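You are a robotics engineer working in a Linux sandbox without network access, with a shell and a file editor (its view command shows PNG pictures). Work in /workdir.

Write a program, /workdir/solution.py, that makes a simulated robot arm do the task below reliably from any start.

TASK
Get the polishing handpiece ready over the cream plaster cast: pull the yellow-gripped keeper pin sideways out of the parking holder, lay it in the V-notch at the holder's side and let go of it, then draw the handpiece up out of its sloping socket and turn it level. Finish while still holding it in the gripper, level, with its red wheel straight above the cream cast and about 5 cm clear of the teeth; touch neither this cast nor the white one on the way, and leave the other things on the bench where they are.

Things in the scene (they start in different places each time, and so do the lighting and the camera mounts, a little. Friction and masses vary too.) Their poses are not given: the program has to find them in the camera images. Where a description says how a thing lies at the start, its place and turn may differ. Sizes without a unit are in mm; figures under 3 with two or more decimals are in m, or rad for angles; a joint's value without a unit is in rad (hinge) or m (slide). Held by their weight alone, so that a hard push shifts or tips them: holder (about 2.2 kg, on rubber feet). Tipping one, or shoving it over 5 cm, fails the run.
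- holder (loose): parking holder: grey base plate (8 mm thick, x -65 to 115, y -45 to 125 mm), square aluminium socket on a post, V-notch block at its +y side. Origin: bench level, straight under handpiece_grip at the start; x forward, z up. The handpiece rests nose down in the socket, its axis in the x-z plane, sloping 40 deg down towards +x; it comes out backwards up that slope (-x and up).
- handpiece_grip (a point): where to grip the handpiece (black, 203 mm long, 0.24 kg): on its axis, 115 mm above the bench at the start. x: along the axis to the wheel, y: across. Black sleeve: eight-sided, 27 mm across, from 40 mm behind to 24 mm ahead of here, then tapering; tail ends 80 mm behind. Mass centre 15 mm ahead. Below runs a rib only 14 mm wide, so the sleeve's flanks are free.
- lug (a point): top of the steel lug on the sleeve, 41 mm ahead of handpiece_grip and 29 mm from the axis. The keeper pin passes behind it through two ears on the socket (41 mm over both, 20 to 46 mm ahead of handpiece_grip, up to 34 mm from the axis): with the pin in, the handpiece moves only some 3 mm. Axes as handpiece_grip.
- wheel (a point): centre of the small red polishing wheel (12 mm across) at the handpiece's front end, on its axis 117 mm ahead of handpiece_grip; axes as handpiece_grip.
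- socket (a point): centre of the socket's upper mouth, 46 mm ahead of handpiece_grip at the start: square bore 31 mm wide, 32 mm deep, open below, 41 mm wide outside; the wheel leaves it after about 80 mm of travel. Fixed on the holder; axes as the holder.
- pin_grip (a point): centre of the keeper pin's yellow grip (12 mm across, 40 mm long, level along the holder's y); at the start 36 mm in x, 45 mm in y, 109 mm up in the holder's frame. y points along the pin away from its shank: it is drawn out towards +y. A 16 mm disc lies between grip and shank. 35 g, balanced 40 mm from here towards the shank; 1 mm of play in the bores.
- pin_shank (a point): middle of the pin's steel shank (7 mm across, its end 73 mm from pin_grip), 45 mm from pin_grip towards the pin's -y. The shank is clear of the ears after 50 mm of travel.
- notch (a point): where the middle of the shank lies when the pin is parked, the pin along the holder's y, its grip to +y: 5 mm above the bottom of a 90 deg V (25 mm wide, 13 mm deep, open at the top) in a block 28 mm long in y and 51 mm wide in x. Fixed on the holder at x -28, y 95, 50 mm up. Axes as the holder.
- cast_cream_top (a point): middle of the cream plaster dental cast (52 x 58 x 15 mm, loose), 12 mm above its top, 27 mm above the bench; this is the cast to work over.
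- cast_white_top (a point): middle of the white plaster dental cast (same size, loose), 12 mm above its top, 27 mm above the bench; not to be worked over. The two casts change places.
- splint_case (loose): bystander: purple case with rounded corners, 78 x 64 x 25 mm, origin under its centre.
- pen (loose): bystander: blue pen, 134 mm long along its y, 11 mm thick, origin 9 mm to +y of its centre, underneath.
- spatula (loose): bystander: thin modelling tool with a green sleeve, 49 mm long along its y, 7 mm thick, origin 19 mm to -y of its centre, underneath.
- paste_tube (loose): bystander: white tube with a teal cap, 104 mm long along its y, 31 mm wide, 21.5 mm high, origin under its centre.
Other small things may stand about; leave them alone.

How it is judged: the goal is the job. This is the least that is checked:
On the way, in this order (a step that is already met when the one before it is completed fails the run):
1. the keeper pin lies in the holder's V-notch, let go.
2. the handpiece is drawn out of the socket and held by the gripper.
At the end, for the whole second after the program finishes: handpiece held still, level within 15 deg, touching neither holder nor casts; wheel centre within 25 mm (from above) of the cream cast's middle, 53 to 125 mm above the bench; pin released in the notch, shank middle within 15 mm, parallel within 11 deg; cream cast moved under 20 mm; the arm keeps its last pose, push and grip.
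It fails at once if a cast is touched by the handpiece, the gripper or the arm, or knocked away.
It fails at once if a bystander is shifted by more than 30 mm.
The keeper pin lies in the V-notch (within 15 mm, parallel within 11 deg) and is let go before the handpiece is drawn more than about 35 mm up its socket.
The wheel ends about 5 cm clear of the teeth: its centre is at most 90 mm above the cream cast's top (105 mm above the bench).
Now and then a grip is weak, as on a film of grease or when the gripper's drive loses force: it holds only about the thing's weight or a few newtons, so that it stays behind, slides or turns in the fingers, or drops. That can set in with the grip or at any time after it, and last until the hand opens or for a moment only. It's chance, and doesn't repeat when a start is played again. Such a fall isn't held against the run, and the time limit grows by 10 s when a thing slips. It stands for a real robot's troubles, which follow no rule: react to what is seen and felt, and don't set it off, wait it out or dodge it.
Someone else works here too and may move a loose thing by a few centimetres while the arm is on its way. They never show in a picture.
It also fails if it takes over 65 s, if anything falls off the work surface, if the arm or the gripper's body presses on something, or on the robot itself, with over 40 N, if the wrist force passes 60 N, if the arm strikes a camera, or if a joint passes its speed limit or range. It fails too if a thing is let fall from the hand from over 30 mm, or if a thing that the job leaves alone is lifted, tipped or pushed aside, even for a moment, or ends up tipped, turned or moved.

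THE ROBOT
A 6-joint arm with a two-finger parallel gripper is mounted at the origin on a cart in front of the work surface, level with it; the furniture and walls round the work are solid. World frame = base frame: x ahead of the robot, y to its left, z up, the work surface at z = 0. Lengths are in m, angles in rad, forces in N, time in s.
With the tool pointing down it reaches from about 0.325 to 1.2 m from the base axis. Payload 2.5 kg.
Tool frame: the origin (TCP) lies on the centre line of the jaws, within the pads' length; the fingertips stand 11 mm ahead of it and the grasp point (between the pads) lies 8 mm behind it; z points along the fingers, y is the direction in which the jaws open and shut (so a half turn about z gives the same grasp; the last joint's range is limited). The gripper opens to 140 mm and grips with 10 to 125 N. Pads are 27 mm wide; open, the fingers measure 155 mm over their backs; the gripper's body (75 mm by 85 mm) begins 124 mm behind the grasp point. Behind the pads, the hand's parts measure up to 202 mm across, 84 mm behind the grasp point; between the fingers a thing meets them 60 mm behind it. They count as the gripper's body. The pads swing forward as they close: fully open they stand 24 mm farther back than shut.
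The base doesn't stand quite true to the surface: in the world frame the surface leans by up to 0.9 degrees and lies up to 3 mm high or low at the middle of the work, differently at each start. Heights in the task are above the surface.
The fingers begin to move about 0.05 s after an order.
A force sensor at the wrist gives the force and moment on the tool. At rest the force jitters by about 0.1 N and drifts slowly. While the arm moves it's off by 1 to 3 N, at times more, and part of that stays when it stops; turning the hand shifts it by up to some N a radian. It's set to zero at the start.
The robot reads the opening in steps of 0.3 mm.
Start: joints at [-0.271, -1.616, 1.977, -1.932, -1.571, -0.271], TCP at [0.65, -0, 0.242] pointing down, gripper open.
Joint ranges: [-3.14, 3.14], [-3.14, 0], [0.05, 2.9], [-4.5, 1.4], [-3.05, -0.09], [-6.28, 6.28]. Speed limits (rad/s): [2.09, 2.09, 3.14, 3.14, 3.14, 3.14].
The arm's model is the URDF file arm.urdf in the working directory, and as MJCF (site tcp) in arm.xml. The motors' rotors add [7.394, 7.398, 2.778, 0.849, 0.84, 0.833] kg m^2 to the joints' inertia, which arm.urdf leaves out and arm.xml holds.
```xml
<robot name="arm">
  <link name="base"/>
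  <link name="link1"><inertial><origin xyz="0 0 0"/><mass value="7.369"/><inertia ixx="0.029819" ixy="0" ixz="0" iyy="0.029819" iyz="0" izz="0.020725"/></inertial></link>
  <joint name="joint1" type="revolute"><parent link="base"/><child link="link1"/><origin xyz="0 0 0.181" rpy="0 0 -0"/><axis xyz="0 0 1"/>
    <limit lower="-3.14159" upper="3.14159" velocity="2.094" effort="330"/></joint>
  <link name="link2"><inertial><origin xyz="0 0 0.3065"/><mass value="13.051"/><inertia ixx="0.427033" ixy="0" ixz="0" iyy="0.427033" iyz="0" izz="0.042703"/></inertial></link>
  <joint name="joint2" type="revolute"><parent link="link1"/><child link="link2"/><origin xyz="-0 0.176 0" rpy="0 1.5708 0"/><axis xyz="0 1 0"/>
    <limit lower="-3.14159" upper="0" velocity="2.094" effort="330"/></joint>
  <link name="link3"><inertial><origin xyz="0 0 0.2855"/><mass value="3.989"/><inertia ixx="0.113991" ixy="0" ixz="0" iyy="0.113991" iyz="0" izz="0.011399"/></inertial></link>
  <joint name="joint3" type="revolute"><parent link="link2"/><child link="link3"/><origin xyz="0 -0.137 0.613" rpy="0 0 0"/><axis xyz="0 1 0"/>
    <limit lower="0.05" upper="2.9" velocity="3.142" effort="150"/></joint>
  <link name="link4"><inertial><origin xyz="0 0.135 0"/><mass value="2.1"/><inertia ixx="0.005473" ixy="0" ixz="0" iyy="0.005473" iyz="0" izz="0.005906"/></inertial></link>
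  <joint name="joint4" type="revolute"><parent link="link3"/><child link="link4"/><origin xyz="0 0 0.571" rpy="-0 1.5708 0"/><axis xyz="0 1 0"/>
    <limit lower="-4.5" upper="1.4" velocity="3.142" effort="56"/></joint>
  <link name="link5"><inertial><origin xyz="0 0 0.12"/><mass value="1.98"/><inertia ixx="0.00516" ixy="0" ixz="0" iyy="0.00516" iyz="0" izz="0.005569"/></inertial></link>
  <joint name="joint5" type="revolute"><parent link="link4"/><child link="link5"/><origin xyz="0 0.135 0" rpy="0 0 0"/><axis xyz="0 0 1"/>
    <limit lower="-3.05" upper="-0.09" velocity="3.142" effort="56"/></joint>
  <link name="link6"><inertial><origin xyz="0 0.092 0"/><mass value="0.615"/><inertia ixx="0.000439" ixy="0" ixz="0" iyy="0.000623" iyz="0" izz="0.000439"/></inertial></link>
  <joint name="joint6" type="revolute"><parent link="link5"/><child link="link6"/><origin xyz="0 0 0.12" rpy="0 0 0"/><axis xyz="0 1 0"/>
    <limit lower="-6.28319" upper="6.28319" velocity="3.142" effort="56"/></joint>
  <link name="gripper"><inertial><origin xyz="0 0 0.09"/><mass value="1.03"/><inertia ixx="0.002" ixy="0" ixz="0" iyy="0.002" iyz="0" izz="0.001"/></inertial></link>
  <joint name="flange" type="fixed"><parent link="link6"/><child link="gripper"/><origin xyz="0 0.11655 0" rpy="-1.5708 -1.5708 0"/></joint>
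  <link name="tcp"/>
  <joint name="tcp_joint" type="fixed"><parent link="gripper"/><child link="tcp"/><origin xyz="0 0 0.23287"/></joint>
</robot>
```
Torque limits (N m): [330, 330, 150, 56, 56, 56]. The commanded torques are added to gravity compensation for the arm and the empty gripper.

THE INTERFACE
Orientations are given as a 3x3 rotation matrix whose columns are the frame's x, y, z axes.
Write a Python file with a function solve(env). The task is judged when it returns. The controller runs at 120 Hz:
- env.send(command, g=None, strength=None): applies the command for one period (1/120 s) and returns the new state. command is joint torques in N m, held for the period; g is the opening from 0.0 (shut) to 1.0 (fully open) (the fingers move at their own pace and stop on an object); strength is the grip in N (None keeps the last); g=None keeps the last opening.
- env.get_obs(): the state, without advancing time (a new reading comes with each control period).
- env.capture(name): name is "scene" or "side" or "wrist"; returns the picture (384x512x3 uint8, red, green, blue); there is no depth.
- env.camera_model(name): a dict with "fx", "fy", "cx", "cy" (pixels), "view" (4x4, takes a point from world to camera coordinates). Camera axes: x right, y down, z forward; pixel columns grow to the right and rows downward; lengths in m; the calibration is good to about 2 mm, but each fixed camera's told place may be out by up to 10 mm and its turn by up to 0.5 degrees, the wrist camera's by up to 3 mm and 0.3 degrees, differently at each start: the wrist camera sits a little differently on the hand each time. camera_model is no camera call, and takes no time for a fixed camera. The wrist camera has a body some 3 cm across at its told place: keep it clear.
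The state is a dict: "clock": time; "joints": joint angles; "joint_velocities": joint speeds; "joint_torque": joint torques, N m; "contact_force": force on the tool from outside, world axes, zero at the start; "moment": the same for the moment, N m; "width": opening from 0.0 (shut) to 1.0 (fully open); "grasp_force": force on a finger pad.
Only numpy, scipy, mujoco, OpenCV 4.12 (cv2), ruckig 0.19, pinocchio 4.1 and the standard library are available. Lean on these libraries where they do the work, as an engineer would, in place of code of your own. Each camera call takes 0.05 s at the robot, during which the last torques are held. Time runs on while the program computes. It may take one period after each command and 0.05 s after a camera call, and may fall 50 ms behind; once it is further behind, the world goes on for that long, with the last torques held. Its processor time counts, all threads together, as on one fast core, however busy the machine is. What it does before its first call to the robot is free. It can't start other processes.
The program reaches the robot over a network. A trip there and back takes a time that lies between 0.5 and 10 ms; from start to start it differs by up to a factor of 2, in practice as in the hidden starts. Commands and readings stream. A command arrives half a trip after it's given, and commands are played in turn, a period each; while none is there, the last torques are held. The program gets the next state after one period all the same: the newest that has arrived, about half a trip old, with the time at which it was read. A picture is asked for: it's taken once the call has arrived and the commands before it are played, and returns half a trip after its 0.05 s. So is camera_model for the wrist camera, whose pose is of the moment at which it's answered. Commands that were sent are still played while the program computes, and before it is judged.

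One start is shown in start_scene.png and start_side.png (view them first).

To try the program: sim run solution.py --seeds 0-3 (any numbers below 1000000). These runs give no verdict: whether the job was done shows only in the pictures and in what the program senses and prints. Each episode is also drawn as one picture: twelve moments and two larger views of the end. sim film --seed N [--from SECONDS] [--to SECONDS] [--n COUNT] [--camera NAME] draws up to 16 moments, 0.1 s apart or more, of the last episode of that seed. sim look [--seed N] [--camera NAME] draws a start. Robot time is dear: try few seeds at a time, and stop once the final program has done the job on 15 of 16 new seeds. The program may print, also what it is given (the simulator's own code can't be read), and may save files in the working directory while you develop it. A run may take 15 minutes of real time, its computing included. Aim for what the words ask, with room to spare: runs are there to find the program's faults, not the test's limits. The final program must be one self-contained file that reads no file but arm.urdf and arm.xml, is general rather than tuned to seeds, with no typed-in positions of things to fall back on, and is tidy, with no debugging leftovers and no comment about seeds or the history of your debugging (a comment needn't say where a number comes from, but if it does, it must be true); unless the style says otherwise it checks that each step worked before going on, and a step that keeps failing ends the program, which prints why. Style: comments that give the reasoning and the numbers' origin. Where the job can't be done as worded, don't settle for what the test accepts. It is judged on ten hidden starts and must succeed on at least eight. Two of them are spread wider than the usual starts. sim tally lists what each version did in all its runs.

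```bash
cd /workdir; ls -la; cat arm.xml; sim --help; nproc; python -V
```

View /workdir/start_scene.png

View /workdir/start_side.png

```text
total 600
drwxr-xr-x  3 agent agent   4096 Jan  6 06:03 .
drwxr-xr-x 23 root  root    4096 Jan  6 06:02 ..
-rw-r--r--  1 agent agent   2862 Jan  1  1970 arm.urdf
-rw-r--r--  1 agent agent   1916 Jan  1  1970 arm.xml
drwxr-xr-x  2 agent agent   4096 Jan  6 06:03 pics
-rw-r--r--  1 agent agent 330833 Jan  1  1970 start_scene.png
-rw-r--r--  1 agent agent 258210 Jan  1  1970 start_side.png
<mujoco model="arm">
  <compiler angle="radian" eulerseq="XYZ"/>
  <worldbody>
    <body name="link1" pos="0 0 0.181" euler="0 0 -0">
      <joint name="joint1" axis="0 0 1" range="-3.14159 3.14159" armature="7.39"/>
      <inertial pos="0 0 0" mass="7.369" fullinertia="0.029819 0.029819 0.020725 0 0 0"/>
      <body name="link2" pos="-0 0.176 0" euler="0 1.5708 0">
        <joint name="joint2" axis="0 1 0" range="-3.14159 0" armature="7.4"/>
        <inertial pos="0 0 0.3065" mass="13.051" fullinertia="0.427033 0.427033 0.042703 0 0 0"/>
        <body name="link3" pos="0 -0.137 0.613" euler="0 0 0">
          <joint name="joint3" axis="0 1 0" range="0.05 2.9" armature="2.78"/>
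          <inertial pos="0 0 0.2855" mass="3.989" fullinertia="0.113991 0.113991 0.011399 0 0 0"/>
          <body name="link4" pos="0 0 0.571" euler="-0 1.5708 0">
            <joint name="joint4" axis="0 1 0" range="-4.5 1.4" armature="0.849"/>
            <inertial pos="0 0.135 0" mass="2.1" fullinertia="0.005473 0.005473 0.005906 0 0 0"/>
            <body name="link5" pos="0 0.135 0" euler="0 0 0">
              <joint name="joint5" axis="0 0 1" range="-3.05 -0.09" armature="0.84"/>
              <inertial pos="0 0 0.12" mass="1.98" fullinertia="0.00516 0.00516 0.005569 0 0 0"/>
              <body name="link6" pos="0 0 0.12" euler="0 0 0">
                <joint name="joint6" axis="0 1 0" range="-6.28319 6.28319" armature="0.833"/>
                <inertial pos="0 0.092 0" mass="0.615" fullinertia="0.000439 0.000623 0.000439 0 0 0"/>
                <body name="gripper" pos="0 0.11655 0" euler="-1.5708 -1.5708 0">
                  <inertial pos="0 0 0.090" mass="1.03" diaginertia="0.002 0.002 0.001"/>
                  <site name="tcp" pos="0 0 0.23287"/>
                </body>
              </body>
            </body>
          </body>
        </body>
      </body>
    </body>
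  </worldbody>
</mujoco>usage: sim [-h] {run,look,film,tally} ...

positional arguments:
  {run,look,film,tally}

options:
  -h, --help            show this help message and exit
4
Python 3.13.15
```

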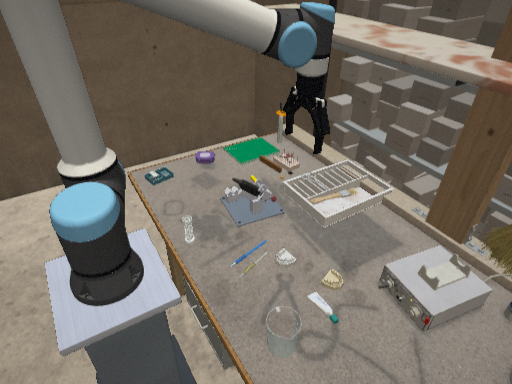

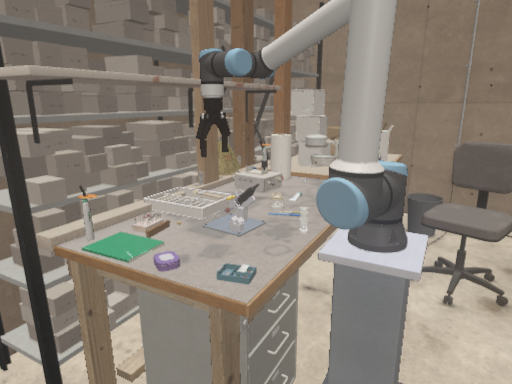

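```bash
cd /workdir; for c in run look film tally; do sim $c --help; done; sim look --seed 0 --camera wrist; sim look --seed 1; ls pics; python -c "import matplotlib" ; pip list 2>/dev/null
```

```text
usage: sim run [-h] [--seeds SEEDS] [--film] program

positional arguments:
  program

options:
  -h, --help     show this help message and exit
  --seeds SEEDS
  --film
usage: sim look [-h] [--seed SEED] [--camera CAMERA]

options:
  -h, --help       show this help message and exit
  --seed SEED
  --camera CAMERA
usage: sim film [-h] [--seed SEED] [--from START] [--to STOP] [--n N]
                [--camera CAMERA]

options:
  -h, --help       show this help message and exit
  --seed SEED
  --from START
  --to STOP
  --n N
  --camera CAMERA
usage: sim tally [-h] [program]

positional arguments:
  program

options:
  -h, --help  show this help message and exit
picture: /workdir/pics/look_1.png
picture: /workdir/pics/look_2.png
look_1.png
look_2.png
Traceback (most recent call last):
  File "<string>", line 1, in <module>
    import matplotlib
ModuleNotFoundError: No module named 'matplotlib'
```

View /workdir/pics/look_1.png

View /workdir/pics/look_2.png

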